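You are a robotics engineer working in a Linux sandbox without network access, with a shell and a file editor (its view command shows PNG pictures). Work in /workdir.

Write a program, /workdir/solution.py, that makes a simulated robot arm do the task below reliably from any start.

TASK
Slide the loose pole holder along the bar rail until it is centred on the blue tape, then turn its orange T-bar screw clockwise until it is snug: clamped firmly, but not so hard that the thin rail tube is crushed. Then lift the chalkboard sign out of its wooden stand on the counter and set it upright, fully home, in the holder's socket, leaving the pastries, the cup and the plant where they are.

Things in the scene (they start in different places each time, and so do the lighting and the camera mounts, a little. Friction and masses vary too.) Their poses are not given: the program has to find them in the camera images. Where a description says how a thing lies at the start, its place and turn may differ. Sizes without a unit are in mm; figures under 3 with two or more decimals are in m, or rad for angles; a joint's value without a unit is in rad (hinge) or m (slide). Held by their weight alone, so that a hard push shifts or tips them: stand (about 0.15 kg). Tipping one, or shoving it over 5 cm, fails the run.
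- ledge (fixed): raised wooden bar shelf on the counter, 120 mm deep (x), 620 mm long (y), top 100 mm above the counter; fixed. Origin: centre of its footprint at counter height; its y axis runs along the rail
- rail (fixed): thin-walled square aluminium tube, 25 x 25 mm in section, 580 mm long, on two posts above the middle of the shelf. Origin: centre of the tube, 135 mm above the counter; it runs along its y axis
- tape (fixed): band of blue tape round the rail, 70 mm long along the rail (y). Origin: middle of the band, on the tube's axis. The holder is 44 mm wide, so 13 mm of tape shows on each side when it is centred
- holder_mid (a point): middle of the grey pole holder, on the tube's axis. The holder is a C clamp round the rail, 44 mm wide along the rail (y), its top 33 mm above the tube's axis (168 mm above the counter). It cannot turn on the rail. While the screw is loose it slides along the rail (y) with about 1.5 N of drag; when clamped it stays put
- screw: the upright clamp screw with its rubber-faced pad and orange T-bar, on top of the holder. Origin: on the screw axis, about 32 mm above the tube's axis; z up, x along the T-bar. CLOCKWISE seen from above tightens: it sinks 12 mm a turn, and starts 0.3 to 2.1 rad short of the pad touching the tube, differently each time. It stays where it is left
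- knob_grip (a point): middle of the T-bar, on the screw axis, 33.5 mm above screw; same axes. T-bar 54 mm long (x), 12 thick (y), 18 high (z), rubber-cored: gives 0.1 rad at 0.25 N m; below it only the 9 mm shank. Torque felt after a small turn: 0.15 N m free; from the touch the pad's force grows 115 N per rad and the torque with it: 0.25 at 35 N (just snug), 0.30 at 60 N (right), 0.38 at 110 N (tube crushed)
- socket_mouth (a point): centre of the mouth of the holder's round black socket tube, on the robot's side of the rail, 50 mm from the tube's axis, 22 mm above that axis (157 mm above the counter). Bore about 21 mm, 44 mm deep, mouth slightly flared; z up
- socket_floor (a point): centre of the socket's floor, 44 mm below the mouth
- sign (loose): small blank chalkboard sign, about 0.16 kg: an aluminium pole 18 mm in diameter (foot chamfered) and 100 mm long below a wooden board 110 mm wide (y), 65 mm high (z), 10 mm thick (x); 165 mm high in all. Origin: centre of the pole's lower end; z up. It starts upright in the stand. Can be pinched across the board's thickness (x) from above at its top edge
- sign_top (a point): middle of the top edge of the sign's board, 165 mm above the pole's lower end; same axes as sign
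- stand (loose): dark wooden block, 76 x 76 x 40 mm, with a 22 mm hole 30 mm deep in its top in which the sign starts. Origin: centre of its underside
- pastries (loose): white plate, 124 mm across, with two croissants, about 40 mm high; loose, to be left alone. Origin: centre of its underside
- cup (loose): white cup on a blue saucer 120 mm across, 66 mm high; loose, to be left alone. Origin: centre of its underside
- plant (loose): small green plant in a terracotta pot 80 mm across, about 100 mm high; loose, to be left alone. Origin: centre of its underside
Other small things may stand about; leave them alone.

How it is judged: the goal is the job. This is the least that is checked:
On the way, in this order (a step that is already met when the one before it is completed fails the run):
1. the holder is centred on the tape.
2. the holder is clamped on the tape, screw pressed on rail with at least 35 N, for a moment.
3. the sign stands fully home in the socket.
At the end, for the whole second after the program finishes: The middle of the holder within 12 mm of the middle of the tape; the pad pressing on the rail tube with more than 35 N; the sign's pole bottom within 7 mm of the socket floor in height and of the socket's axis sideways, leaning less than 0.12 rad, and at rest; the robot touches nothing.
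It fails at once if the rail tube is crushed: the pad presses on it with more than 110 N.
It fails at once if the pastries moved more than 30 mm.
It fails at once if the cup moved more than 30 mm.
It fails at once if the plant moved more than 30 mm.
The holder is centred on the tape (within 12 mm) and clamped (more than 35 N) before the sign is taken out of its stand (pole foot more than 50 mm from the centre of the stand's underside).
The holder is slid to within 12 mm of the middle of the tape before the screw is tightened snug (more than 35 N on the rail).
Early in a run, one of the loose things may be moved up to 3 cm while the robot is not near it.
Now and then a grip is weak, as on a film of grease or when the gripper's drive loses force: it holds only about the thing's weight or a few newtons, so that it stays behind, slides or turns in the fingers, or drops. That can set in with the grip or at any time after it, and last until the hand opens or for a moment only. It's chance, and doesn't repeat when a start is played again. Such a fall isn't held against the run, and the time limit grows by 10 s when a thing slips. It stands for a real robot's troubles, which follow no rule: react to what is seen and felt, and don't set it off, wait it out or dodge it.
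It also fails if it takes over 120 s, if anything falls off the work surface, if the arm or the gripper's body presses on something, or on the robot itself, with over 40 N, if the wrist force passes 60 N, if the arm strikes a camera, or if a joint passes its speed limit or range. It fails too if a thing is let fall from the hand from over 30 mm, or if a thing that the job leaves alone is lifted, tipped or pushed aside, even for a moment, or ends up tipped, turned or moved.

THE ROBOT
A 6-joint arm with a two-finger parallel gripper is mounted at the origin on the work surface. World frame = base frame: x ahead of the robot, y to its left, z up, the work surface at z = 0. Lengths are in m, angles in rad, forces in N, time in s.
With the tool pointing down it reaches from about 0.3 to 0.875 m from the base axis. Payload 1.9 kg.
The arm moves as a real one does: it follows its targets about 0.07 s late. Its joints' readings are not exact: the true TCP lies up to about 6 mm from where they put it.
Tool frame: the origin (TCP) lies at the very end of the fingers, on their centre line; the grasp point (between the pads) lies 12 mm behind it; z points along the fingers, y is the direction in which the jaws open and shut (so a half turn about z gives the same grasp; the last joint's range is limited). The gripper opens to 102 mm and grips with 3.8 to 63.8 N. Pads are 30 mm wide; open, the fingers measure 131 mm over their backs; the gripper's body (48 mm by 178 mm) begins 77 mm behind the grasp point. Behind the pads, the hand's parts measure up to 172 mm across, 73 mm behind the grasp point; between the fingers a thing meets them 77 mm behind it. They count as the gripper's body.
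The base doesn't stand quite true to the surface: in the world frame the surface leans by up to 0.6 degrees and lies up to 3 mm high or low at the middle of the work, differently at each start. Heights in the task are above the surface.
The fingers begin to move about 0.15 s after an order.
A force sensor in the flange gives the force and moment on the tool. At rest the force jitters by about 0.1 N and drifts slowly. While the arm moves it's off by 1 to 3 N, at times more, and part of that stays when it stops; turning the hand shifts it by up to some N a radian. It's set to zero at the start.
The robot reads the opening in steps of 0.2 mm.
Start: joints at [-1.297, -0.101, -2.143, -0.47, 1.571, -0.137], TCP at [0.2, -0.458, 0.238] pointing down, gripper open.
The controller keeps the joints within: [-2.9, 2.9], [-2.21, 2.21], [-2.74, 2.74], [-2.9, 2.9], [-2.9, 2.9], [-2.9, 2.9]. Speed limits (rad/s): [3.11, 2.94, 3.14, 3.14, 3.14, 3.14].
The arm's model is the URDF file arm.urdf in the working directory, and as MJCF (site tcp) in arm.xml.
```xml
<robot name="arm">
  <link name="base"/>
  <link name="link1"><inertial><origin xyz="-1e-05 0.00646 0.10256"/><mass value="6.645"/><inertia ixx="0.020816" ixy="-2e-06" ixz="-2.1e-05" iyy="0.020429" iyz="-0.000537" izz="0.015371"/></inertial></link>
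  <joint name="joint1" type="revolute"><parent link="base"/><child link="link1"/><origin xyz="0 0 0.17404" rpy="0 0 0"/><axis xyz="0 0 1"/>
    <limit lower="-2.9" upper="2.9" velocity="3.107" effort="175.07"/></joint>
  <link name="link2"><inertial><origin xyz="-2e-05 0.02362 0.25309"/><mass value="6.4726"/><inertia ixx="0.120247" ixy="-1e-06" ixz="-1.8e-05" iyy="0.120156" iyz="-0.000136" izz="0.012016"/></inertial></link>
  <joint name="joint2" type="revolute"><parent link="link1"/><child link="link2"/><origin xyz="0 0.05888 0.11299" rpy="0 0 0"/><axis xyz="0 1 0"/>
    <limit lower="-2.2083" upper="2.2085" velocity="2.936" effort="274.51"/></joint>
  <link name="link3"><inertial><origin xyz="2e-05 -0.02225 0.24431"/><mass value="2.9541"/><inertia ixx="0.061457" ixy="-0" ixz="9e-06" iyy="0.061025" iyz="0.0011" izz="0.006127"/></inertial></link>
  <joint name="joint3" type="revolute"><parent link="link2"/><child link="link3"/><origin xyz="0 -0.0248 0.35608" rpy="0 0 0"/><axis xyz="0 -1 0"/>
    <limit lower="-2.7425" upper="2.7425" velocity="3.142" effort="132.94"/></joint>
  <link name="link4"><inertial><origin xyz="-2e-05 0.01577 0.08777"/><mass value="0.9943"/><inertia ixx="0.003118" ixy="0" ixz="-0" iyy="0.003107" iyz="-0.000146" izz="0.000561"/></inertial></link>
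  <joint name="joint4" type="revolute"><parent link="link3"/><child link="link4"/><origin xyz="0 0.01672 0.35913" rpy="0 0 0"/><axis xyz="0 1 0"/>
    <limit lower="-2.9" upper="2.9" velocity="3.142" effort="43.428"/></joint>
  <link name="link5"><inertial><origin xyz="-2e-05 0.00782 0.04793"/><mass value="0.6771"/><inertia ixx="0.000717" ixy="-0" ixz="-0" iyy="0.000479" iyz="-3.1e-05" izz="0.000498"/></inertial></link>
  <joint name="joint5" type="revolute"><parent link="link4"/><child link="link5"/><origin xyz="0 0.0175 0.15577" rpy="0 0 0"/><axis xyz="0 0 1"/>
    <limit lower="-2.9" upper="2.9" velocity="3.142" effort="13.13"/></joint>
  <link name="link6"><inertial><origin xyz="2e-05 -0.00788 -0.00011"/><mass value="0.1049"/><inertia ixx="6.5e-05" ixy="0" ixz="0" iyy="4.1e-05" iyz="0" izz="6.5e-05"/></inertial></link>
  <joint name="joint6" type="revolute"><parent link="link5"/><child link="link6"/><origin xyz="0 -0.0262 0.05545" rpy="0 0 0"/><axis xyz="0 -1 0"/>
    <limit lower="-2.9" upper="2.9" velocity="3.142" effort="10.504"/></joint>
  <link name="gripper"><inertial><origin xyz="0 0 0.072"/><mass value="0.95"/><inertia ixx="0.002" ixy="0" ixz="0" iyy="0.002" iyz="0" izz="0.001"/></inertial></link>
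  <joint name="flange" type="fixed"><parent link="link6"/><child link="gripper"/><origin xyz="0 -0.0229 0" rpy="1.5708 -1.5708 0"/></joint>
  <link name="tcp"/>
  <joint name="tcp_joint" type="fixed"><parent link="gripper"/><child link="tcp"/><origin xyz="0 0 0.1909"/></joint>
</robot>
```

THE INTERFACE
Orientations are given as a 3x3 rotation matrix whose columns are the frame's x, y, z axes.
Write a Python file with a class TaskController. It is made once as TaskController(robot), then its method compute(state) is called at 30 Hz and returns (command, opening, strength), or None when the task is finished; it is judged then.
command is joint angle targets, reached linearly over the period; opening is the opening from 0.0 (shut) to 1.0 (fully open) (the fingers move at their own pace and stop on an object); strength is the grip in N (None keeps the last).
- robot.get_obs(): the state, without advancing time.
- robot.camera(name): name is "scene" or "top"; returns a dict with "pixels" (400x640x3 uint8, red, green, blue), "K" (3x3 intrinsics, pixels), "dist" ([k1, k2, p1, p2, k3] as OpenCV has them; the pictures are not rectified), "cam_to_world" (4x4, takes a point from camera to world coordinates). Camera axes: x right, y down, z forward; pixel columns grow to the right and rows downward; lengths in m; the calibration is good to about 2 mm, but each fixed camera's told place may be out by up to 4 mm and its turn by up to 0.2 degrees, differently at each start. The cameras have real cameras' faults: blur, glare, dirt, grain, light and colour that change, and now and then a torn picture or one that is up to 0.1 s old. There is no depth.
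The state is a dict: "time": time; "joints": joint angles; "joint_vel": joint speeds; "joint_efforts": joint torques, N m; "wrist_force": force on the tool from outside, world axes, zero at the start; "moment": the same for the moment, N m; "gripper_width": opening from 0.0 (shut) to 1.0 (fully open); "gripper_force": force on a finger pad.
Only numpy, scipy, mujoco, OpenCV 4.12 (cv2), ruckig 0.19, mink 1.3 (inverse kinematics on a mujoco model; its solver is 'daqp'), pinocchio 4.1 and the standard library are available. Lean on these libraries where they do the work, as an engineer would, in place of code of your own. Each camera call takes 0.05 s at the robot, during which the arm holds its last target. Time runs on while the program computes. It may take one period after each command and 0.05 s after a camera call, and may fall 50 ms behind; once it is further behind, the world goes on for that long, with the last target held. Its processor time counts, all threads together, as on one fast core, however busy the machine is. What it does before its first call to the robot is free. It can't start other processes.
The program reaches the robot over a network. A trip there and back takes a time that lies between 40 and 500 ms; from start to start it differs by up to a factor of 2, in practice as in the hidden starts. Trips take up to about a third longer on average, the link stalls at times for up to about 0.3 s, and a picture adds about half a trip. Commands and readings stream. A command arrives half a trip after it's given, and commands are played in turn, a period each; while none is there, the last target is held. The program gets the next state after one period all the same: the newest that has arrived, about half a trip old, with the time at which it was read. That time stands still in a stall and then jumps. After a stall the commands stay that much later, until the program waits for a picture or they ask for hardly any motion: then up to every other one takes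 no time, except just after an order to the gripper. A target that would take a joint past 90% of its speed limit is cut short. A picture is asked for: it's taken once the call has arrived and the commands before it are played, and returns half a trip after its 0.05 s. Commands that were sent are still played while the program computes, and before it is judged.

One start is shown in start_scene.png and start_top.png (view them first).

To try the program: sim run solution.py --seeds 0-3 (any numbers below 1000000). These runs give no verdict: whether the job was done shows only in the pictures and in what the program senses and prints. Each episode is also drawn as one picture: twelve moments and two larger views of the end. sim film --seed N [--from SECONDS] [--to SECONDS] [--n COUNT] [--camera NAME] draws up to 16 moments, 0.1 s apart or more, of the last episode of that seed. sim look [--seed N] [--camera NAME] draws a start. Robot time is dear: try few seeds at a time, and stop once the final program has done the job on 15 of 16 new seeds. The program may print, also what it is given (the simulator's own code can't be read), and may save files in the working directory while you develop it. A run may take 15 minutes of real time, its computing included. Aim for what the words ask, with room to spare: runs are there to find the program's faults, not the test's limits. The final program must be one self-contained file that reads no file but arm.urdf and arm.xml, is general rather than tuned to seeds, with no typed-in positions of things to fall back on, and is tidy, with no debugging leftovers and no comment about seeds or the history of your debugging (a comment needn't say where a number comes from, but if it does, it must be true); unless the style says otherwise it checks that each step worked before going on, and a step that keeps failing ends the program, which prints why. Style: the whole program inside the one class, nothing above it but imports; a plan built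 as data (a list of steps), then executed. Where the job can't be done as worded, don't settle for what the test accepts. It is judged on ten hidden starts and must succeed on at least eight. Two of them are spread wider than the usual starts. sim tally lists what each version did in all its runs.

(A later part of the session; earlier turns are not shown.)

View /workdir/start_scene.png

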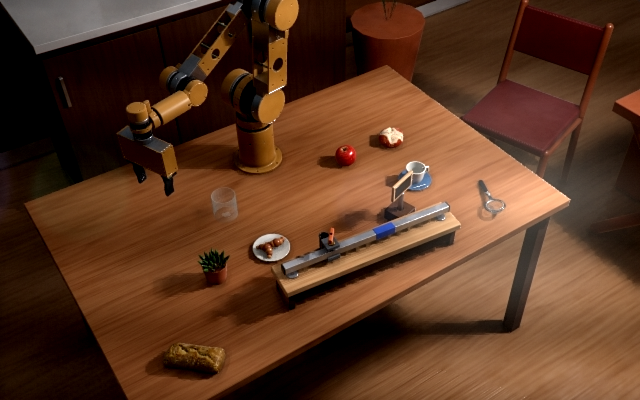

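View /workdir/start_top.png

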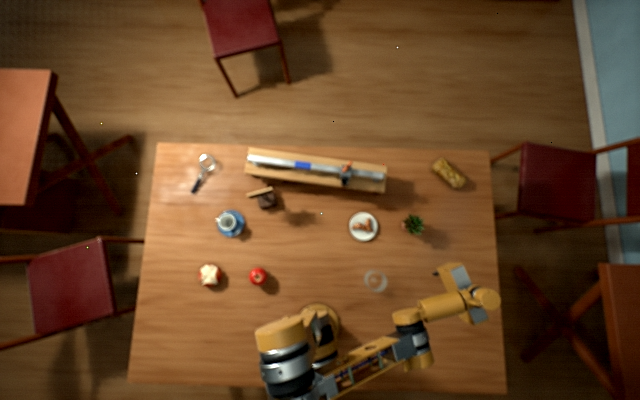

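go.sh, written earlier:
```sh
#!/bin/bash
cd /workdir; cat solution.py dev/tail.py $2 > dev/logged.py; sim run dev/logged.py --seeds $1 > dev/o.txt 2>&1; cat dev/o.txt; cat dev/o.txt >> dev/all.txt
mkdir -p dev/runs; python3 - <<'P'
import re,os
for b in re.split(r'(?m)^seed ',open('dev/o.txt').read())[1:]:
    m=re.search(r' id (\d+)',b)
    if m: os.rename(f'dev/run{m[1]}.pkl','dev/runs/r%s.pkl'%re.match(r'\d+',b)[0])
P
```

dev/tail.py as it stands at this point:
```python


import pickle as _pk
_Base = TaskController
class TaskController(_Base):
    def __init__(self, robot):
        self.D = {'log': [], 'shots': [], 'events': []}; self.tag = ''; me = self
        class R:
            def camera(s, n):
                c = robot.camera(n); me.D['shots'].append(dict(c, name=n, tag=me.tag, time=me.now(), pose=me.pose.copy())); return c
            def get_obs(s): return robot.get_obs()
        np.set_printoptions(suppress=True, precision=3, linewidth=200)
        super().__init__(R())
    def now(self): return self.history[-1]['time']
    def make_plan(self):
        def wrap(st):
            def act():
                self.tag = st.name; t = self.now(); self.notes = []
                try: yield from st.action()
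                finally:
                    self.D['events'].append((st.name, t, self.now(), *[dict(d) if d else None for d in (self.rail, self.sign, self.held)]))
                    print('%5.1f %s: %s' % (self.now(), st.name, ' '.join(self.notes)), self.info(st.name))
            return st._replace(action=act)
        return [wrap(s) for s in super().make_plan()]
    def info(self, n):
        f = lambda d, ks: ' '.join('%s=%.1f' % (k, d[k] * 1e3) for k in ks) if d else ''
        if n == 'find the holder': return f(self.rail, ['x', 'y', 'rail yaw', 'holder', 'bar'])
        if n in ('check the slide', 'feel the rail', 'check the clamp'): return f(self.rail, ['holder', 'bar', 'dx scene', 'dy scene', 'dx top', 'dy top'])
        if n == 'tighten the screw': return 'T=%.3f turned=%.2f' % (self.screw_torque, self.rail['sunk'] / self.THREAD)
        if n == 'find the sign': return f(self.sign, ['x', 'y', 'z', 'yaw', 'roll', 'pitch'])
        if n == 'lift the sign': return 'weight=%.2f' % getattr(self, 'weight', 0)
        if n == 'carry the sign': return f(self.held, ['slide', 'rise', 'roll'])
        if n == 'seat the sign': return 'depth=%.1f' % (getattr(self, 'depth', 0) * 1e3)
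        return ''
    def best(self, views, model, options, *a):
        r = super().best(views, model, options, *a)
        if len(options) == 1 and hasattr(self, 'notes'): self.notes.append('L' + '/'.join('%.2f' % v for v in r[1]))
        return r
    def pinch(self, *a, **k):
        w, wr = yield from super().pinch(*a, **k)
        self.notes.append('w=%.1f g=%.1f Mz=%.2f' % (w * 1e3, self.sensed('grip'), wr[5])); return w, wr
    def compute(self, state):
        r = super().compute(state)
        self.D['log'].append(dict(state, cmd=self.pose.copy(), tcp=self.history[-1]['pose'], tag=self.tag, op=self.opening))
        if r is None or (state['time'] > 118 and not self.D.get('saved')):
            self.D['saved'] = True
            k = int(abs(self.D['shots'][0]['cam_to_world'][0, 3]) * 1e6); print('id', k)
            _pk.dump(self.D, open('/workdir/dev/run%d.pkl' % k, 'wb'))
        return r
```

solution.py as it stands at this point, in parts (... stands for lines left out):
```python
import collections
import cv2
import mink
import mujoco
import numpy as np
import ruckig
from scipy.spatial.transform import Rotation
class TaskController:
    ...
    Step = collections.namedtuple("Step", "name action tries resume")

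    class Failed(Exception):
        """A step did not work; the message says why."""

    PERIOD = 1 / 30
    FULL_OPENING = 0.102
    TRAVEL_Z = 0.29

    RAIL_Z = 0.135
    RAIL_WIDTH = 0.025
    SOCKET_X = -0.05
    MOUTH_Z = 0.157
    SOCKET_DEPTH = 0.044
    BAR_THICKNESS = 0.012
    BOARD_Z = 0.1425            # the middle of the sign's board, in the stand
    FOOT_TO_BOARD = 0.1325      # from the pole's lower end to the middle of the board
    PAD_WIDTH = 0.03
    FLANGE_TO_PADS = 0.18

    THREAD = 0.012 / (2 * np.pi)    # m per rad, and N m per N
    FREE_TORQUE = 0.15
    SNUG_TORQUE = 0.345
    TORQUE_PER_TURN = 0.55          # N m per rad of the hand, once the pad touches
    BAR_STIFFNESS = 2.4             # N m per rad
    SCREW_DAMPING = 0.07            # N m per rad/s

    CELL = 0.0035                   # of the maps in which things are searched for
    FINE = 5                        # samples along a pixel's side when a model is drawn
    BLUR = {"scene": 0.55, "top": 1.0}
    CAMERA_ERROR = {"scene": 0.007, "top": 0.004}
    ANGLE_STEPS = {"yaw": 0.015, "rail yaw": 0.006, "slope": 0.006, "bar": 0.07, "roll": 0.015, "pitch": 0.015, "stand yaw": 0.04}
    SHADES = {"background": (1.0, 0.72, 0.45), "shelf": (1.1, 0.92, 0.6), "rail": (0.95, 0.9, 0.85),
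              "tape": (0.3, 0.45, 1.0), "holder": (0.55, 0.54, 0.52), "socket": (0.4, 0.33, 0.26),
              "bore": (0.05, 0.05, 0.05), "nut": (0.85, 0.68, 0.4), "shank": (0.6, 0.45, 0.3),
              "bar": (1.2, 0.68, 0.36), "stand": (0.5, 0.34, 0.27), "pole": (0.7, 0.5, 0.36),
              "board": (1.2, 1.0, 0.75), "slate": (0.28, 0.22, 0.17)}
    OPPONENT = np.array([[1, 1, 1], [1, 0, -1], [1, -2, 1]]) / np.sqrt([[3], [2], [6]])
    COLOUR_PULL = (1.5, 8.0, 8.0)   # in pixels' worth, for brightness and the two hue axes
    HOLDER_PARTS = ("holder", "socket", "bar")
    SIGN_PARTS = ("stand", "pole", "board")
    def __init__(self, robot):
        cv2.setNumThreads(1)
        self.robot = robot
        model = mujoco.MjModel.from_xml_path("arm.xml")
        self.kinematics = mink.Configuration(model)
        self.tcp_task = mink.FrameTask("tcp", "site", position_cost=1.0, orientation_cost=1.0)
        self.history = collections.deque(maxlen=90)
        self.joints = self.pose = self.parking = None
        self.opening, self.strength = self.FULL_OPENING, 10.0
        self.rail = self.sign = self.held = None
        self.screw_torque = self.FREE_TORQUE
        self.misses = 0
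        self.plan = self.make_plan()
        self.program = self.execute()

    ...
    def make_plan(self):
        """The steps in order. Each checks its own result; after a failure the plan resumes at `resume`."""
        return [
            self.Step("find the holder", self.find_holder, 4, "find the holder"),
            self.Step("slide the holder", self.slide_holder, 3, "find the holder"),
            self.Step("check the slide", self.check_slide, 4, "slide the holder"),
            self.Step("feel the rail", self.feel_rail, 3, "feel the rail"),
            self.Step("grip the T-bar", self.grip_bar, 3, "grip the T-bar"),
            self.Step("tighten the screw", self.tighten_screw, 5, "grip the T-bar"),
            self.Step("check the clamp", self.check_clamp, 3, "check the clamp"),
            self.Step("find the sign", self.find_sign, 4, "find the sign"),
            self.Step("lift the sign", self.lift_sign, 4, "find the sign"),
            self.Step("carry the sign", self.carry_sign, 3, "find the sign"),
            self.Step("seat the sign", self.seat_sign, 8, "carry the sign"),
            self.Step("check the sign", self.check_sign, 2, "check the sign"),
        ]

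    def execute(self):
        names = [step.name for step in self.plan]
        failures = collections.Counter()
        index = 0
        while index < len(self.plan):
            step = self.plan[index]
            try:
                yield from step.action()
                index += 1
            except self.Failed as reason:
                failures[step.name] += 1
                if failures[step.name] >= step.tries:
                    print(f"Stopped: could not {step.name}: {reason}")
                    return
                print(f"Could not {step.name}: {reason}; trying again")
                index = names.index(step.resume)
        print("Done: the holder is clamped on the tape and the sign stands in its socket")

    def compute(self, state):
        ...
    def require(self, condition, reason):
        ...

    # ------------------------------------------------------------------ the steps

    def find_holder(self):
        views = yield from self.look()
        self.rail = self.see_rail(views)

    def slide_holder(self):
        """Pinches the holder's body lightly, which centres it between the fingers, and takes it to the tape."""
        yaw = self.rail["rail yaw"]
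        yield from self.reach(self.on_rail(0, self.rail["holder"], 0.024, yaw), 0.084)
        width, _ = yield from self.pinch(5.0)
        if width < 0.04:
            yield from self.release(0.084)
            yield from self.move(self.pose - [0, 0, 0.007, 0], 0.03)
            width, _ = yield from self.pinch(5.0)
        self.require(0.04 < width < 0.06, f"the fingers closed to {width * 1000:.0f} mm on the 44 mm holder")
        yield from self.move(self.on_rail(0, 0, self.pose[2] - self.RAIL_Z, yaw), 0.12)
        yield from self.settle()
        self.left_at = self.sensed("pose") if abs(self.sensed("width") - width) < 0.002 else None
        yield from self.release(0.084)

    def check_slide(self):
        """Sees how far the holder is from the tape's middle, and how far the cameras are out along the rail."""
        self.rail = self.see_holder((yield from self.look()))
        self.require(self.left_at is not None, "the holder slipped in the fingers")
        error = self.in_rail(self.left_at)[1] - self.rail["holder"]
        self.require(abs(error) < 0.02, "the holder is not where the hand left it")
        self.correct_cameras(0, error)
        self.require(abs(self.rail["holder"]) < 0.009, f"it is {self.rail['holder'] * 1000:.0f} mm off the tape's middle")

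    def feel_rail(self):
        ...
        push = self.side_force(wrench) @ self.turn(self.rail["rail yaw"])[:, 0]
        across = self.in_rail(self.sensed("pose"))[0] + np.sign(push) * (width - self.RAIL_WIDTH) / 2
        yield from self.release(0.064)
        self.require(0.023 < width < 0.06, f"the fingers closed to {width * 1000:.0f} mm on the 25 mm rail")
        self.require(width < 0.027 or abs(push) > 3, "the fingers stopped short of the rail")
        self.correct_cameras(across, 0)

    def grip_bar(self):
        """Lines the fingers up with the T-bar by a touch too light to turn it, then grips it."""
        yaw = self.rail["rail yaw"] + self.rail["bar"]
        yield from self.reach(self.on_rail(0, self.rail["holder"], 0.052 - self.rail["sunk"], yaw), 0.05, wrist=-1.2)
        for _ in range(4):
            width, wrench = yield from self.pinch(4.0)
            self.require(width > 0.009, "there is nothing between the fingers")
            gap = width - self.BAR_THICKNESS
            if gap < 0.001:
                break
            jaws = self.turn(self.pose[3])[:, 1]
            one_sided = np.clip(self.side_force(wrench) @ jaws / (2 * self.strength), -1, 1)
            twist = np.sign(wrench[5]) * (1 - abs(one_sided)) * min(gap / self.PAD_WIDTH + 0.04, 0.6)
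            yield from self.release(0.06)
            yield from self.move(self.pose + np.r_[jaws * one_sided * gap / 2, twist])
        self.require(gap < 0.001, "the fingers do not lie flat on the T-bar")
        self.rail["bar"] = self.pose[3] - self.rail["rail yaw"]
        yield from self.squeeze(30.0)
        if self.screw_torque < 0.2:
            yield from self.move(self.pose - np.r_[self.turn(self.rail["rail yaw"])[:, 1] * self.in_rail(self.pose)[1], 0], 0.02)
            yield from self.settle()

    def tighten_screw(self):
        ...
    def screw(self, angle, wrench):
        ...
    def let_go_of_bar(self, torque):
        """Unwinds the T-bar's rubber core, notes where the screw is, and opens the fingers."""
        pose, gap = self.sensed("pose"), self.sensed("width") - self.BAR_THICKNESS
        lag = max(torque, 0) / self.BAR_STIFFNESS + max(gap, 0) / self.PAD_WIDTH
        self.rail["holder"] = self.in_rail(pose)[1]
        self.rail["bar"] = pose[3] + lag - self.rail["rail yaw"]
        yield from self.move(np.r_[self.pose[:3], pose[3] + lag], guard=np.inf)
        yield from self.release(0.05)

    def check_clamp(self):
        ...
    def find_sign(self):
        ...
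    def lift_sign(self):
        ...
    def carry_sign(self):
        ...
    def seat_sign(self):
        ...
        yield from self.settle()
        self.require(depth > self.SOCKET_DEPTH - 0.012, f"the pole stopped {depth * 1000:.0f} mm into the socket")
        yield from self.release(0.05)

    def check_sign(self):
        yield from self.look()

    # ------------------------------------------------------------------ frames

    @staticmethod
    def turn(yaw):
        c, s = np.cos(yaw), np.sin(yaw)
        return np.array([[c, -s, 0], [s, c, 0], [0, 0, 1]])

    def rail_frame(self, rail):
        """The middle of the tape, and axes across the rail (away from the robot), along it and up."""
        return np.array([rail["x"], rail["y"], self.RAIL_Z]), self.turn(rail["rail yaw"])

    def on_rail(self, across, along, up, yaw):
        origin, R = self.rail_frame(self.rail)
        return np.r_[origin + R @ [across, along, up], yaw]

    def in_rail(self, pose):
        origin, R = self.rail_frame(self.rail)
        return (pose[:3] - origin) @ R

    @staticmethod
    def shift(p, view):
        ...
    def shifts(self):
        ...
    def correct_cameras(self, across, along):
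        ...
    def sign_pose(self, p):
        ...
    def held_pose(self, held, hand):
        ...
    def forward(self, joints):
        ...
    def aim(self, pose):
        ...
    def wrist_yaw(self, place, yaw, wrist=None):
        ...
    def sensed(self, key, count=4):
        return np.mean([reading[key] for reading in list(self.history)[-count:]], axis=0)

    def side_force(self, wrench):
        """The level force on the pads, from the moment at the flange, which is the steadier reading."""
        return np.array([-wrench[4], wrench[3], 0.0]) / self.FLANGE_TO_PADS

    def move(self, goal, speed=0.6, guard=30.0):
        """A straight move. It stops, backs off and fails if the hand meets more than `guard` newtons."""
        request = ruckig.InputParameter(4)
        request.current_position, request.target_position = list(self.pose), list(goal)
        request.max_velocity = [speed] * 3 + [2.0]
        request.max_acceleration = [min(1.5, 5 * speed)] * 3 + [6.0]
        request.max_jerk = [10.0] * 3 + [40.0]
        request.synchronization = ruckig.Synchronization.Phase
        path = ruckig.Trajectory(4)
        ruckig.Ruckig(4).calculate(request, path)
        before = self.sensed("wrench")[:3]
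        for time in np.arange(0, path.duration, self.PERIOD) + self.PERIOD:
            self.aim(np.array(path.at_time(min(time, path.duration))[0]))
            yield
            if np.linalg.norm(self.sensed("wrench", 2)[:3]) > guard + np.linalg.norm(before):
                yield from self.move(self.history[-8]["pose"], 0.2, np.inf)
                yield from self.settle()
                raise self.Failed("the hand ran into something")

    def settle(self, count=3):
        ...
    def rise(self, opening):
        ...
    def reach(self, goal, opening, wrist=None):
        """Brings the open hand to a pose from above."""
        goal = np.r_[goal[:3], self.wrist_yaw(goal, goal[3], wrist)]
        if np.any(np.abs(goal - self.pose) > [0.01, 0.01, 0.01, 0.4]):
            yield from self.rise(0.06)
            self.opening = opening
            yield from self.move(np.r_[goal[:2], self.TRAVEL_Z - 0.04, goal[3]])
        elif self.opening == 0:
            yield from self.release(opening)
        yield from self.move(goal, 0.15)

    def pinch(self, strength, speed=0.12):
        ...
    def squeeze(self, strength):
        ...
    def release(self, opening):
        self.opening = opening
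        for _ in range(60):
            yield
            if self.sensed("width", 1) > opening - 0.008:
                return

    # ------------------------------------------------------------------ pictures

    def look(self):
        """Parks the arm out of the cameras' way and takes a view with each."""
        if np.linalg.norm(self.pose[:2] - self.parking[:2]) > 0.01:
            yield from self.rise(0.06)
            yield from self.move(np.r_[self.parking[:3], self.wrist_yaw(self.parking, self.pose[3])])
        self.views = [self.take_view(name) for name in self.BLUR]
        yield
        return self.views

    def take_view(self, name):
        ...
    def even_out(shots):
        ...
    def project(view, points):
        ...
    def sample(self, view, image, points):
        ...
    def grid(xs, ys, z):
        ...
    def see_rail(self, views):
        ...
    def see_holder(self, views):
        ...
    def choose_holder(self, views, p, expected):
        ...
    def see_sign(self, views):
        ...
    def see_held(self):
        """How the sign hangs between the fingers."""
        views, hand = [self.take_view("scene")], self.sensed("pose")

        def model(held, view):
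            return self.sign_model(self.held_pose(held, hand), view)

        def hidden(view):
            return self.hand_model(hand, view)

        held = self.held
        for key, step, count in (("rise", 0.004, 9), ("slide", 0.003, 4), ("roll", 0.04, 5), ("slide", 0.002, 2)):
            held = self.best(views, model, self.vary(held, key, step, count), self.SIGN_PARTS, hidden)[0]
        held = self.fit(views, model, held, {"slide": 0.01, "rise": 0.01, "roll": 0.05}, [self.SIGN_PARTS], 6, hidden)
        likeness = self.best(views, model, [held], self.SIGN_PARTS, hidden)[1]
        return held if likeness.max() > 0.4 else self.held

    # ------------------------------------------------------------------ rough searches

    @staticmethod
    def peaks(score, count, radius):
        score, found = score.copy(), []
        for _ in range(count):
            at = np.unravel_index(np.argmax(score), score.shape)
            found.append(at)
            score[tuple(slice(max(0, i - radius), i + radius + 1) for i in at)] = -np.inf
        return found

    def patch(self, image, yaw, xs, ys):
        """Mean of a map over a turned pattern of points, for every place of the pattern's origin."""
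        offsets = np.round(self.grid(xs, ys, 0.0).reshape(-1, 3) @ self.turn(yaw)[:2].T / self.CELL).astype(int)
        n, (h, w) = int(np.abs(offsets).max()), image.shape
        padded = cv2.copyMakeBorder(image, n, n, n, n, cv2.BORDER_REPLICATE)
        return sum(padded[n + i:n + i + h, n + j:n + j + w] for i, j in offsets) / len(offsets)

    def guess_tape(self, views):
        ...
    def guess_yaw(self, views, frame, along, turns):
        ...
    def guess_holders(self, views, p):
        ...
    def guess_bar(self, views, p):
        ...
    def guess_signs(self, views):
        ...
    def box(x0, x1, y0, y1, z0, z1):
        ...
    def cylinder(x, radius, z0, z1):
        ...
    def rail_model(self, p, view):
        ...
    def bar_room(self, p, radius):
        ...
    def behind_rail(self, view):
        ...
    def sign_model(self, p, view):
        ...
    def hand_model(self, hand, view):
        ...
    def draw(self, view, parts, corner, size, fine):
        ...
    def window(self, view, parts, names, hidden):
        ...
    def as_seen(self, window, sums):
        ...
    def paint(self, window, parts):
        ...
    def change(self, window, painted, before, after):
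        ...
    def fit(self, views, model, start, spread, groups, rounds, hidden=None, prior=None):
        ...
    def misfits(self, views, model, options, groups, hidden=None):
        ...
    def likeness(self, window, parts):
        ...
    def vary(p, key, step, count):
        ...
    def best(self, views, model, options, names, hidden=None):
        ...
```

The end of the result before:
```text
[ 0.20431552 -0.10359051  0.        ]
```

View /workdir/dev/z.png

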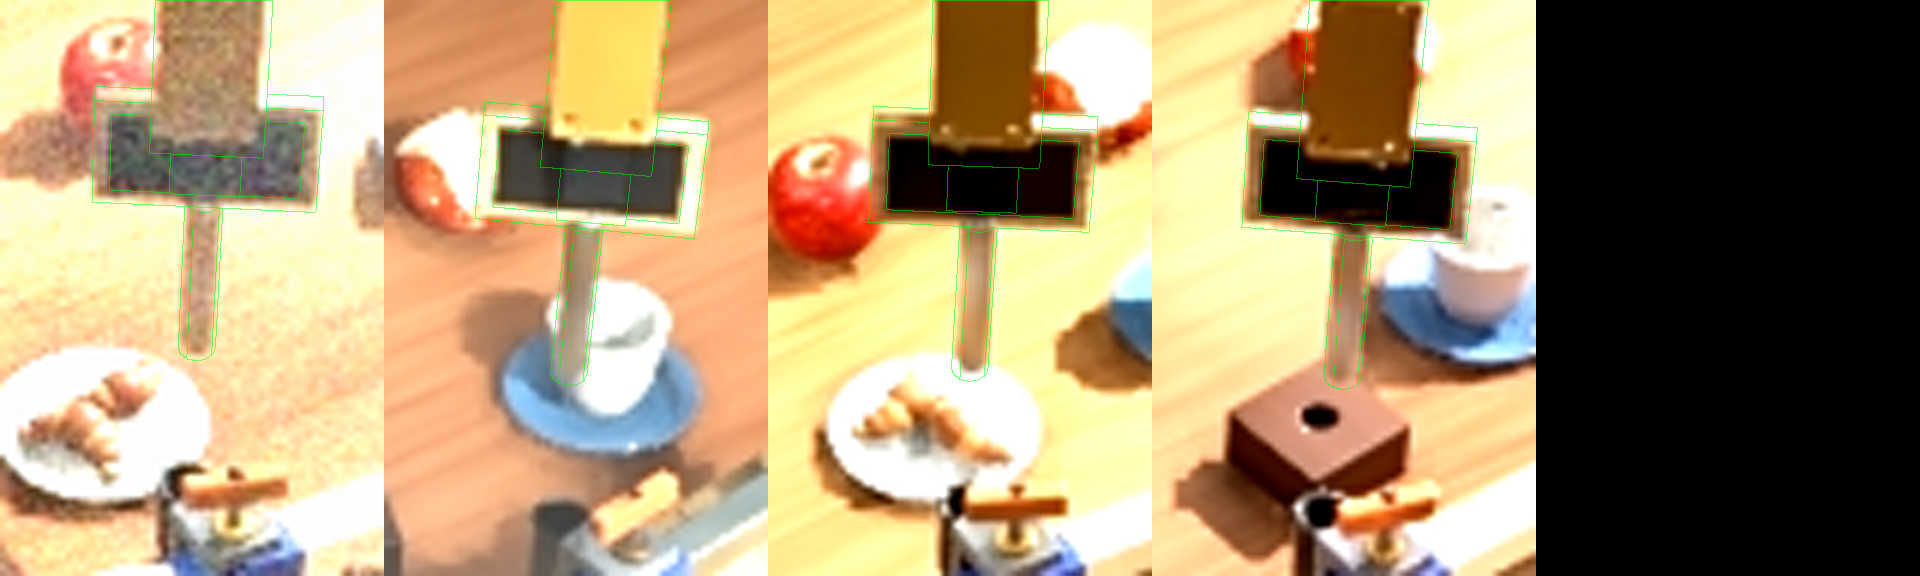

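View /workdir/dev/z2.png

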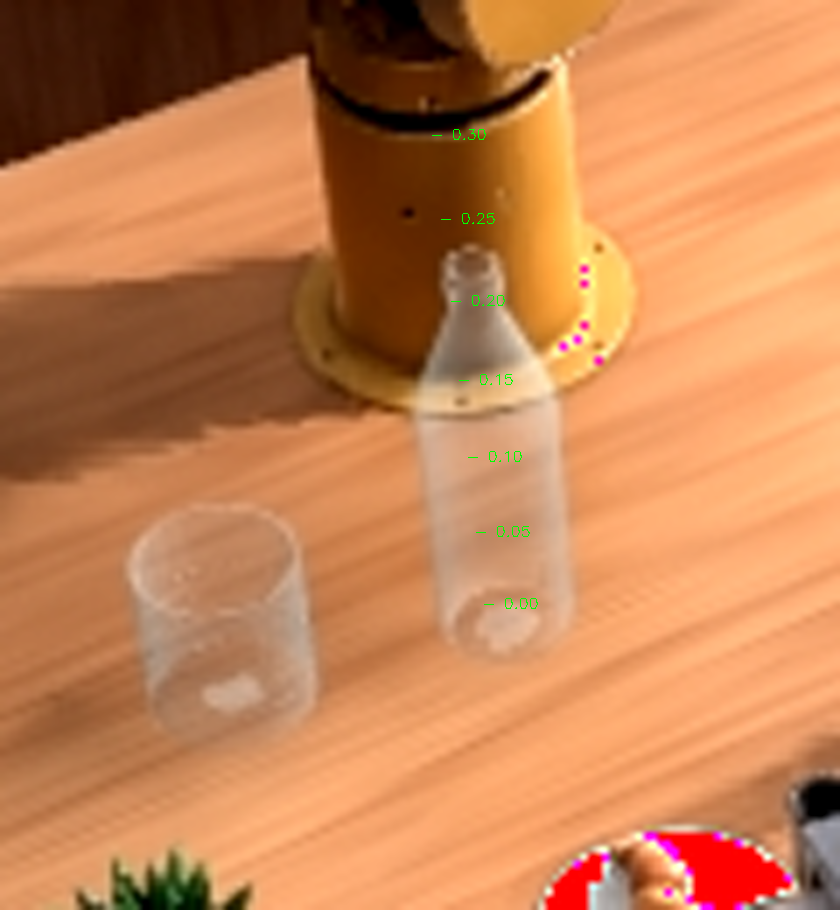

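```bash
cd /workdir; python3 - <<'E'
s=open('solution.py').read()
def rep(a,b,new):
    global s
    i=s.index(a); j=s.index(b,i); s=s[:i]+new+s[j:]
def sub(a,b):
    global s
    assert a in s,a
    s=s.replace(a,b)
sub('''    TRAVEL_Z = 0.29
''','''    TRAVEL_Z = 0.32
    HOP_Z = 0.24                    # for short moves along the rail
    TIME_LIMIT = 120.0
''')
sub('''    FREE_TORQUE = 0.15
    SNUG_TORQUE = 0.345
''','''    FREE_TORQUE = 0.15
    TOUCH_TORQUE = 0.23
    SNUG_TORQUE = 0.345
''')
sub('''    PAD_WIDTH = 0.03
''','''    PAD_WIDTH = 0.03
    SEARCH = ((0, 0), (0, 0), (0, 4), (0, -4), (4, 0), (-4, 0), (0, 8), (0, -8))    # mm across and along the rail
''')
sub('''        self.rail = self.sign = self.held = None
''','''        self.unloaded = self.views = self.rail = self.left_at = self.sign = self.held = None
        self.views_are_fresh = False
''')
rep('            self.Step("grip the T-bar"','        ]\n\n    def execute','''            self.Step("run the screw down", self.run_screw_down, 5, "run the screw down"),
            self.Step("tighten the screw", self.tighten_screw, 5, "tighten the screw"),
            self.Step("check the clamp", self.check_clamp, 3, "check the clamp"),
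            self.Step("find the sign", self.find_sign, 4, "find the sign"),
            self.Step("lift the sign", self.lift_sign, 4, "find the sign"),
            self.Step("carry the sign", self.carry_sign, 3, "check the sign"),
            self.Step("seat the sign", self.seat_sign, len(self.SEARCH), "carry the sign"),
            self.Step("check the sign", self.check_sign, 3, "find the sign"),
''')
rep('    def slide_holder','    def check_slide','''    def slide_holder(self):
        """Pinches the holder's body lightly, which centres it between the fingers, and takes it to the tape."""
        yaw = self.rail["rail yaw"]
        yield from self.reach(self.on_rail(0, self.rail["holder"], 0.024, yaw), self.FULL_OPENING)
        width, _ = yield from self.pinch(5.0)
        if width < 0.04:
            yield from self.release(0.08)
            yield from self.move(self.pose - [0, 0, 0.007, 0], 0.03)
            width, _ = yield from self.pinch(5.0)
        self.require(0.04 < width < 0.06, f"the fingers closed to {width * 1000:.0f} mm on the 44 mm holder")
        yield from self.move(self.on_rail(0, 0, self.pose[2] - self.RAIL_Z, yaw), 0.12)
        yield from self.settle()
        self.left_at = self.sensed("pose") if abs(self.sensed("width") - width) < 0.002 else None
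        yield from self.release(0.08)

''')
sub('''abs(self.rail["holder"]) < 0.009, f"it''','''abs(self.rail["holder"]) < 0.012, f"it''')
rep('    def grip_bar','    # ------------------------------------------------------------------ frames','''    def run_screw_down(self):
        """Takes the holder the last millimetres to the tape's middle, and turns until the pad is felt to touch."""
        yield from self.grip_bar()
        if self.rail["sunk"] == 0:
            along = self.turn(self.rail["rail yaw"])[:, 1]
            yield from self.move(self.pose - np.r_[along * self.in_rail(self.pose)[1], 0], 0.02)
            yield from self.settle()
        yield from self.with_bar(self.turn_until(self.TOUCH_TORQUE))

    def tighten_screw(self):
        """Turning the hand shifts the torque sensor's zero, so the last part of the turn has a grip of its own."""
        yield from self.grip_bar()
        yield from self.with_bar(self.turn_snug())

    def check_clamp(self):
        """Sees that the holder stayed on the tape. Its place is known by touch, which calibrates the cameras."""
        felt = self.rail["holder"]
        seen = self.see_holder((yield from self.look()))
        self.require(abs(seen["holder"]) < 0.008, f"the holder is {seen['holder'] * 1000:.0f} mm off the tape's middle")
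        self.rail = seen
        self.correct_cameras(0, felt - seen["holder"])
        self.views_are_fresh = True

    def find_sign(self):
        if not self.views_are_fresh:
            yield from self.look()
        self.views_are_fresh = False
        self.sign = self.see_sign(self.views)

    def lift_sign(self):
        middle, R = self.sign_pose(self.sign)
        self.held = {"slide": 0.0, "rise": 0.006, "roll": 0.0}
        yield from self.reach(np.r_[middle - self.held["rise"] * R[:, 2], self.sign["yaw"] + np.pi / 2], 0.05)
        width, _ = yield from self.pinch(14.0, speed=0.06)
        self.require(0.008 < width < 0.013, f"the fingers closed to {width * 1000:.0f} mm on the 10 mm board")
        self.require(self.sensed("grip") > 0.7 * self.strength, "the grip is weak")
        yield from self.move(self.pose + [0, 0, 0.035, 0], 0.08)
        yield from self.move(np.r_[self.pose[:2], self.TRAVEL_Z, self.pose[3]], 0.25)

    def carry_sign(self):
        """Takes the sign above the socket, facing the scene camera, and sees how it hangs in the fingers."""
        mouth = self.socket_mouth()
        toward = self.views[0]["eye"] - mouth
        yaw = self.wrist_yaw(mouth, np.arctan2(toward[1], toward[0]) + np.pi / 2)
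        yield from self.move(np.r_[self.pose[:2], self.TRAVEL_Z + 0.01, self.pose[3]], 0.25)
        yield from self.move(np.r_[mouth[:2], self.pose[2], yaw], 0.35)
        yield from self.settle()
        self.require(self.sensed("width") > 0.008, "it slipped out of the fingers")
        self.held = self.see_held()

    def seat_sign(self):
        """Lowers the pole into the socket until the floor is felt. The light grip lets the mouth guide it."""
        offset = self.turn(self.rail["rail yaw"]) @ np.r_[self.SEARCH[self.misses], 0] / 1000
        yaw = self.wrist_yaw(self.pose, self.rail["rail yaw"] + np.pi / 2)
        middle, R = self.sign_pose(self.held_pose(self.held, np.r_[0, 0, 0, yaw]))
        entry = np.r_[self.socket_mouth() + offset - (middle - self.FOOT_TO_BOARD * R[:, 2]), yaw]
        yield from self.move(entry + [0, 0, 0.01, 0], 0.2)
        yield from self.settle()
        free = self.sensed("wrench")[2]
        while self.sensed("wrench", 2)[2] - free < 6 and self.sensed("pose", 1)[2] > entry[2] - self.SOCKET_DEPTH - 0.008:
            lead = self.sensed("pose", 1)[2] - self.pose[2]
            self.aim(self.pose - [0, 0, np.clip((0.009 - lead) / 0.1, 0, 0.018) * self.PERIOD, 0])
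            yield
        touch = self.sensed("pose", 2)[2]
        yield from self.move(np.r_[self.pose[:2], touch, yaw], 0.05)
        self.depth = depth = entry[2] - touch
        if depth < self.SOCKET_DEPTH - 0.012:
            self.misses += 1
            raise self.Failed(f"the pole stopped {depth * 1000:.0f} mm into the socket")
        yield from self.release(0.05)

    def check_sign(self):
        yield from self.rise(self.TRAVEL_Z)
        if self.history[-1]["time"] > self.TIME_LIMIT - 9:
            print("No time is left to look at the sign")
            return
        yield from self.look()
        self.views_are_fresh = True
        self.see_seated(self.views)

    # ------------------------------------------------------------------ the screw

    def grip_bar(self):
        """Lines the fingers up with the T-bar by a touch too light to turn it, then grips it."""
        place = self.on_rail(0, self.rail["holder"], 0.052 - self.rail["sunk"], self.rail["rail yaw"] + self.rail["bar"])
        wrist = np.clip(self.joints[5], -1.2, 0.7) if self.screw_torque > self.FREE_TORQUE else -1.2
        yield from self.reach(place, 0.04, wrist)
        for _ in range(4):
            width, wrench = yield from self.pinch(4.0)
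            self.require(width > 0.009, "there is nothing between the fingers")
            gap = width - self.BAR_THICKNESS
            if gap < 0.0012:
                break
            jaws = self.turn(self.pose[3])[:, 1]
            one_sided = np.clip(self.side_force(wrench) @ jaws / (2 * self.strength), -1, 1)
            twist = np.sign(wrench[5]) * (1 - abs(one_sided)) * min(gap / self.PAD_WIDTH + 0.04, 0.6)
            yield from self.release(width + 0.02)
            yield from self.move(self.pose + np.r_[jaws * one_sided * gap / 2, twist])
            self.rail["bar"] = self.pose[3] - self.rail["rail yaw"]
        self.require(gap < 0.0012, "the fingers do not lie flat on the T-bar")
        self.strength = 30.0
        yield from self.wait_until(lambda: self.sensed("grip", 2) > 0.7 * self.strength)
        self.require(self.sensed("grip", 2) > 0.7 * self.strength, "the grip is weak")

    def with_bar(self, turning):
        """Does some turning. However that ends, it unwinds the T-bar's core, notes where the screw is and lets go."""
        failure = None
        try:
            yield from turning
        except self.Failed as reason:
            failure = reason
        yield from self.settle()
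        pose, gap = self.sensed("pose"), self.sensed("width") - self.BAR_THICKNESS
        lag = max(self.torque(), 0) / self.BAR_STIFFNESS + max(gap, 0) / self.PAD_WIDTH
        self.rail["holder"] = self.in_rail(pose)[1]
        self.rail["bar"] = pose[3] + lag - self.rail["rail yaw"]
        yield from self.move(np.r_[self.pose[:3], pose[3] + lag])
        yield from self.release(0.04)
        if failure:
            raise failure

    def torque(self, count=4):
        """The torque that the screw takes: less its damping, and with what a push along its axis adds."""
        wrench = self.sensed("wrench", count) - self.unloaded
        return wrench[5] + self.THREAD * wrench[2] - self.SCREW_DAMPING * self.sensed("rates", count)[5]

    def turn_until(self, goal):
        """Turns clockwise until the torque is `goal`, and returns the angle. The readings come late, so the hand
        is never sent further past the last reading than the torque there leaves room for."""
        start, rate, trace = self.pose[3], 0.0, []
        while True:
            self.check_bar()
            turned = start - self.sensed("pose")[3]
            trace.append((turned, self.torque()))
            free = [torque for angle, torque in trace if max(0.12, turned - 0.7) < angle < turned - 0.25]
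            drift = np.clip(np.median(free) - self.FREE_TORQUE, -0.07 * turned, 0.07 * turned) if free else 0.0
            torque = self.torque() - drift
            if torque > self.TOUCH_TORQUE - 0.02:
                self.screw_torque = max(self.screw_torque, torque)
            if torque > goal:
                return turned
            level = max(self.screw_torque, torque)
            room = 0.7 * (self.SNUG_TORQUE - level) / self.TORQUE_PER_TURN + min(level - torque, 0.1) / self.BAR_STIFFNESS
            room = max(room, 0.02) - (start - self.pose[3] - turned)
            self.require(self.joints[5] < 2.82, "the wrist is at the end of its range")
            rate = np.clip(room / 0.12, 0, min(0.55, rate + 0.1))
            yield from self.turn_screw(rate * self.PERIOD)

    def turn_snug(self):
        """Turns nearly to the snug torque, then the rest in small steps, reading the torque at rest."""
        turned = yield from self.turn_until(self.SNUG_TORQUE - 0.07)
        self.require(turned < 0.6, "the torque sensor needs a new zero")
        for _ in range(6):
            yield from self.settle(8)
            self.check_bar()
            torque = self.torque(8)
            self.screw_torque = max(self.screw_torque, torque)
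            if torque > self.SNUG_TORQUE - 0.01:
                return
            angle = min((self.SNUG_TORQUE - torque) / self.TORQUE_PER_TURN, 0.08)
            self.require(self.joints[5] + angle < 2.86, "the wrist is at the end of its range")
            for _ in range(8):
                yield from self.turn_screw(angle / 8)
        raise self.Failed("the torque does not rise")

    def check_bar(self):
        self.require(self.sensed("width", 1) < self.BAR_THICKNESS + 0.0012, "the T-bar turned in the fingers")
        self.require(np.linalg.norm((self.sensed("wrench") - self.unloaded)[:3]) < 35, "the screw pushes the hand aside")
        self.require(self.rail["sunk"] < 3.6 * self.THREAD, "the screw turns without getting tight")

    def turn_screw(self, angle):
        """One period of turning: follows the thread down and gives way to loads on the hand."""
        wrench = self.sensed("wrench") - self.unloaded
        load = np.r_[self.side_force(wrench)[:2], wrench[2]]
        give = 3e-5 * self.PERIOD * (load - np.clip(load, -2.5, 2.5))
        self.rail["sunk"] += angle * self.THREAD
        self.aim(self.pose + np.r_[give, 0] - [0, 0, angle * self.THREAD, angle])
        yield

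''')
sub('''        self.rail["bar"] = pose[3] + lag - self.rail["rail yaw"]
''','''        self.rail["bar"] = pose[3] + lag - self.rail["rail yaw"]
        self.rail["sunk"] -= lag * self.THREAD
''')
sub('''    def in_rail(''','''    def socket_mouth(self):
        return self.on_rail(self.SOCKET_X, self.rail["holder"], self.MOUTH_Z - self.RAIL_Z, 0)[:3]

    def in_rail(''')
rep('    def move(self','    # ------------------------------------------------------------------ pictures','''    def follow(self, start, goal, speed, to_pose=np.array):
        """Goes from `start` to `goal` along a straight line in three lengths and an angle, period by period."""
        request = ruckig.InputParameter(4)
        request.current_position, request.target_position = list(start), list(goal)
        request.max_velocity = [speed] * 3 + [2.0]
        request.max_acceleration = [min(1.5, 5 * speed)] * 3 + [6.0]
        request.max_jerk = [10.0] * 3 + [40.0]
        request.synchronization = ruckig.Synchronization.Phase
        path = ruckig.Trajectory(4)
        ruckig.Ruckig(4).calculate(request, path)
        for time in np.arange(0, path.duration, self.PERIOD) + self.PERIOD:
            self.aim(to_pose(path.at_time(min(time, path.duration))[0]))
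            yield

    def guarded(self, motion):
        """Does a motion, but backs off upward and fails if the hand meets something."""
        limit = 28 + np.linalg.norm(self.sensed("wrench")[:3])
        for _ in motion:
            yield
            if np.linalg.norm(self.sensed("wrench", 2)[:3]) > limit:
                yield from self.follow(self.pose, self.sensed("pose", 1) + [0, 0, 0.02, 0], 0.3)
                raise self.Failed("the hand ran into something")

    def move(self, goal, speed=0.3):
        yield from self.guarded(self.follow(self.pose, goal, speed))

    def swing(self, goal):
        """A long move, in an arc round the base."""
        def polar(pose):
            bearing = np.arctan2(pose[1], pose[0])
            return [np.hypot(pose[0], pose[1]), 0.5 * bearing, pose[2], pose[3] - bearing]

        def to_pose(point):
            radius, bearing = point[0], point[1] / 0.5
            return np.array([radius * np.cos(bearing), radius * np.sin(bearing), point[2], point[3] + bearing])

        yield from self.guarded(self.follow(polar(self.pose), polar(goal), 0.55, to_pose))

    def wait_until(self, condition, seconds=2.0):
        for _ in range(int(seconds / self.PERIOD)):
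            yield
            if condition():
                return

    def settle(self, count=3):
        """Waits until `count` new readings in a row show the arm at rest at its target."""
        since = self.history[-1]["time"]
        yield from self.wait_until(lambda: all(
            reading["time"] > since and np.all(np.abs(reading["pose"] - self.pose) < [0.003, 0.003, 0.003, 0.008])
            and np.abs(reading["rates"]).max() < 0.02 for reading in list(self.history)[-count:]))

    def rise(self, height):
        """Lets go and takes the hand straight up."""
        if self.opening == 0:
            yield from self.release(self.sensed("width") + 0.03)
        yield from self.move(np.r_[self.pose[:2], max(self.pose[2], height), self.pose[3]], 0.4)

    def reach(self, goal, opening, wrist=None):
        """Brings the open hand to a pose from above."""
        goal = np.r_[goal[:3], self.wrist_yaw(goal, goal[3], wrist)]
        if np.any(np.abs(goal - self.pose) > [0.01, 0.01, 0.01, 0.4]):
            height = self.HOP_Z if np.linalg.norm(goal[:2] - self.pose[:2]) < 0.1 else self.TRAVEL_Z
            yield from self.rise(height)
            self.opening = opening
            yield from self.swing(np.r_[goal[:2], height, goal[3]])
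        elif self.opening == 0:
            yield from self.release(opening)
        yield from self.move(goal, 0.2)

    def pinch(self, strength, speed=0.12):
        """Closes the fingers from rest. Returns their opening, and the wrench that the touch added."""
        yield from self.settle(6)
        self.strength, self.unloaded = strength, self.sensed("wrench", 6)
        before = self.sensed("width", 1)
        for _ in range(90):
            self.opening = max(0.0, self.opening - speed * self.PERIOD)
            yield
            widths = [reading["width"] for reading in list(self.history)[-5:]]
            if widths[-1] > before - 0.001:
                self.unloaded = self.sensed("wrench", 14)
            elif np.ptp(widths) < 0.0003 and (self.sensed("grip") > 1 or widths[-1] < 0.002):
                break
        self.opening = 0.0
        return self.sensed("width"), self.sensed("wrench") - self.unloaded

    def release(self, opening):
        self.opening = opening = min(opening, self.FULL_OPENING)
        yield from self.wait_until(lambda: self.sensed("width", 1) > opening - 0.004)

''')
sub('''            yield from self.rise(0.06)
            yield from self.move(np.r_[self.parking[:3], self.wrist_yaw(self.parking, self.pose[3])])''','''            yield from self.rise(self.TRAVEL_Z)
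            yield from self.swing(np.r_[self.parking[:3], self.wrist_yaw(self.parking, self.pose[3])])''')
rep('        held = self.held\n','    # ------------------------------------------------------------------ rough','''        held = self.held
        for key, step, count in (("rise", 0.004, 9), ("roll", 0.04, 5), ("slide", 0.003, 4), ("roll", 0.02, 2)):
            options = self.vary(held, key, step, count)
            cost = self.misfits(views, model, options, [self.SIGN_PARTS], hidden)
            held = options[np.argmin(cost + 0.01 * np.abs(np.arange(-count, count + 1)))]
        held = self.fit(views, model, held, {"slide": 0.01, "rise": 0.01, "roll": 0.05}, [self.SIGN_PARTS], 6, hidden)
        return held if self.best(views, model, [held], self.SIGN_PARTS, hidden)[1].max() > 0.25 else self.held

    def see_seated(self, views):
        """Requires the sign to be seen upright and fully home in the socket."""
        x, y, z = self.socket_mouth() + [0, 0, self.FOOT_TO_BOARD - self.SOCKET_DEPTH]
        home = {**self.shifts(), "x": x, "y": y, "z": z, "yaw": self.rail["rail yaw"], "roll": 0.0, "pitch": 0.0}
        options = self.vary(home, "yaw", 0.1, 5)
        p = options[np.argmin(self.misfits(views, self.sign_model, options, [("board",)]))]
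        spread = {"x": 0.004, "y": 0.004, "z": 0.004, "yaw": 0.3, "roll": 0.03, "pitch": 0.03}
        self.sign = p = self.fit(views, self.sign_model, p, spread, [("board",)], 6)
        self.require(self.best(views, self.sign_model, [p], ("board",))[1].max() > 0.35, "it is not in the socket")
        self.require(p["z"] - z < 0.007 and np.hypot(p["x"] - x, p["y"] - y) < 0.012, "it is not fully home")

''')
open('solution.py','w').write(s)
t=open('dev/tail.py').read()
t=t.replace("if n == 'tighten the screw'","if 'screw' in n").replace("if n == 'find the sign':","if n == 'check the sign' and self.sign: return 'off=%s' % ((np.array([self.sign[k] for k in 'xyz'])-self.socket_mouth()-[0,0,.0885])*1e3).round(1)+f(self.sign, ['roll', 'pitch'])\n        if n == 'find the sign':").replace("        if n == 'lift the sign': return 'weight=%.2f' % getattr(self, 'weight', 0)\n","")
open('dev/tail.py','w').write(t)
E
dev/go.sh 9-12
```

```text
seed 9: ran (63.16 s, 3.0 s of it while the program computed)
  peaks (forces smoothed over 0.04 s; joint_speed as a share of its limit): {'wrist_N': 24.69, 'joint_speed': 0.66}
  printed:
      2.2 find the holder: L0.61/0.38 L0.43/0.49 x=573.5 y=51.9 rail yaw=69.2 holder=-144.4 bar=98.3
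     11.2 slide the holder: w=44.1 g=5.0 Mz=-0.07 
     15.8 check the slide: L0.51/0.43 holder=5.8 bar=82.4 dx scene=-5.4 dy scene=7.1 dx top=2.0 dy top=2.5
     21.0 feel the rail: w=29.6 g=4.0 Mz=-0.11 holder=5.8 bar=82.4 dx scene=-3.4 dy scene=7.2 dx top=3.9 dy top=2.7
     32.5 run the screw down: w=12.2 g=4.0 Mz=0.05 T=0.232 turned=1.73
     36.9 tighten the screw: w=12.1 g=4.0 Mz=-0.01 T=0.367 turned=1.83
     41.3 check the clamp: L0.53/0.46 holder=0.1 bar=-1742.2 dx scene=-3.0 dy scene=5.7 dx top=4.0 dy top=1.9
     41.3 find the sign: L0.79/0.65 L0.03/0.21 L0.22/0.17 L0.06/0.22 L0.44/0.53 L-0.07/0.24 L0.80/0.67 x=460.6 y=-73.1 z=141.2 yaw=-15.2 roll=2.5 pitch=14.0
     48.3 lift the sign: w=9.9 g=14.0 Mz=0.00 
     50.0 carry the sign: L0.47 slide=2.8 rise=6.2 roll=-9.3
     57.0 seat the sign:  depth=44.0
     61.6 check the sign: L0.78/0.63 off=[-1.9  0.1 -0.2]roll=-12.1 pitch=29.9
    Done: the holder is clamped on the tape and the sign stands in its socket
    id 1895586
seed 10: ran (59.83 s, 3.4 s of it while the program computed)
  peaks (forces smoothed over 0.04 s; joint_speed as a share of its limit): {'wrist_N': 21.72, 'joint_speed': 0.64}
  printed:
      2.4 find the holder: L0.54/0.82 L0.45/0.67 x=620.0 y=-35.6 rail yaw=-82.8 holder=-135.9 bar=-173.1
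     11.2 slide the holder: w=44.1 g=5.0 Mz=-0.08 
     15.3 check the slide: L0.50/0.70 holder=4.0 bar=-231.5 dx scene=4.9 dy scene=5.1 dx top=-1.2 dy top=-0.4
     20.3 feel the rail: w=26.8 g=4.0 Mz=-0.11 holder=4.0 bar=-231.5 dx scene=3.5 dy scene=5.3 dx top=-2.7 dy top=-0.3
     30.5 run the screw down: w=12.0 g=4.0 Mz=0.04 T=0.234 turned=1.59
     34.3 tighten the screw: w=12.2 g=4.0 Mz=0.07 T=0.396 turned=1.63
     38.3 check the clamp: L0.39/0.69 holder=0.7 bar=-1853.7 dx scene=3.2 dy scene=5.6 dx top=-2.1 dy top=-0.7
     38.3 find the sign: L0.29/0.54 L0.11/0.22 L-0.00/0.07 L-0.08/0.29 L0.02/0.18 L0.02/0.06 L0.26/0.59 x=476.7 y=286.3 z=142.0 yaw=854.5 roll=4.8 pitch=22.0
     45.9 lift the sign: w=9.9 g=14.0 Mz=0.00 
     48.0 carry the sign: L0.34 slide=2.4 rise=8.7 roll=12.5
     54.4 seat the sign:  depth=43.1
     58.3 check the sign: L0.48/0.68 off=[-2.4 -2.3 -0.2]roll=14.3 pitch=32.7
    Done: the holder is clamped on the tape and the sign stands in its socket
    id 1890187
seed 11: ran (58.93 s, 3.54 s of it while the program computed)
  peaks (forces smoothed over 0.04 s; joint_speed as a share of its limit): {'wrist_N': 23.41, 'joint_speed': 0.62}
  printed:
      1.7 find the holder: L0.40/0.70 L0.61/0.59 x=515.1 y=49.9 rail yaw=-111.0 holder=-230.2 bar=-463.7
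     11.6 slide the holder: w=44.1 g=5.0 Mz=-0.04 
     15.6 check the slide: L0.48/0.61 holder=0.7 bar=-465.8 dx scene=2.8 dy scene=-4.6 dx top=-0.6 dy top=-1.5
     20.4 feel the rail: w=42.2 g=4.0 Mz=-0.08 holder=0.7 bar=-465.8 dx scene=-6.4 dy scene=-3.5 dx top=-9.9 dy top=-0.5
     29.7 run the screw down: w=12.5 g=3.9 Mz=0.06 T=0.231 turned=1.56
     33.5 tighten the screw: w=12.0 g=4.0 Mz=-0.01 T=0.375 turned=1.64
     37.5 check the clamp: L0.35/0.51 holder=0.2 bar=1011.7 dx scene=-6.6 dy scene=-3.9 dx top=-9.0 dy top=-1.7
     37.5 find the sign: L0.66/0.17 L0.25/-0.02 L0.13/0.13 L0.01/0.02 L0.38/0.10 L0.16/-0.04 L0.80/0.29 x=372.8 y=231.7 z=143.7 yaw=-24.1 roll=-14.6 pitch=8.1
     45.0 lift the sign: w=9.9 g=14.0 Mz=0.00 
     46.8 carry the sign: L0.37 slide=3.7 rise=1.8 roll=-4.8
     53.2 seat the sign:  depth=45.6
     57.4 check the sign: L0.68/0.69 off=[-1.4 -0.1  0.1]roll=-13.0 pitch=5.4
    Done: the holder is clamped on the tape and the sign stands in its socket
    id 1863755
seed 12: ran (69.13 s, 3.57 s of it while the program computed)
  peaks (forces smoothed over 0.04 s; joint_speed as a share of its limit): {'wrist_N': 23.41, 'joint_speed': 0.59}
  printed:
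      2.9 find the holder: L0.11/0.36 L0.40/0.55 x=689.6 y=186.9 rail yaw=-75.5 holder=-275.0 bar=-604.2
     13.3 slide the holder: w=44.1 g=5.0 Mz=-0.06 
     18.6 check the slide: L0.39/0.41 holder=2.4 bar=-580.9 dx scene=4.7 dy scene=-3.2 dx top=-0.5 dy top=2.5
     24.2 feel the rail: w=31.2 g=4.0 Mz=-0.03 holder=2.4 bar=-580.9 dx scene=7.9 dy scene=-3.4 dx top=2.6 dy top=2.2
     37.1 run the screw down: w=14.6 g=3.7 Mz=0.06 w=12.0 g=4.0 Mz=0.03 T=0.231 turned=1.29
     41.5 tighten the screw: w=12.0 g=4.0 Mz=0.02 T=0.385 turned=1.36
     46.3 check the clamp: L0.29/0.43 holder=0.4 bar=1320.3 dx scene=8.5 dy scene=-4.1 dx top=3.4 dy top=1.2
     46.3 find the sign: L0.72/0.73 L0.05/0.25 L-0.03/0.23 L0.37/0.67 L0.01/0.17 L-0.05/0.21 L0.74/0.73 x=388.3 y=-185.3 z=136.8 yaw=175.4 roll=-14.8 pitch=18.7
     53.2 lift the sign: w=9.9 g=14.0 Mz=0.01 
     55.6 carry the sign: L0.45 slide=-9.7 rise=10.6 roll=3.2
     62.9 seat the sign:  depth=44.9
     67.5 check the sign: L0.73/0.68 off=[-6.9  3.1 -5. ]roll=-9.6 pitch=39.3
    Done: the holder is clamped on the tape and the sign stands in its socket
    id 1870801
seed 9 drawn, picture: /workdir/pics/film_28_9.png
seed 10 drawn, picture: /workdir/pics/film_28_10.png
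seed 11 drawn, picture: /workdir/pics/film_28_11.png
seed 12 drawn, picture: /workdir/pics/film_28_12.png
4 run
```

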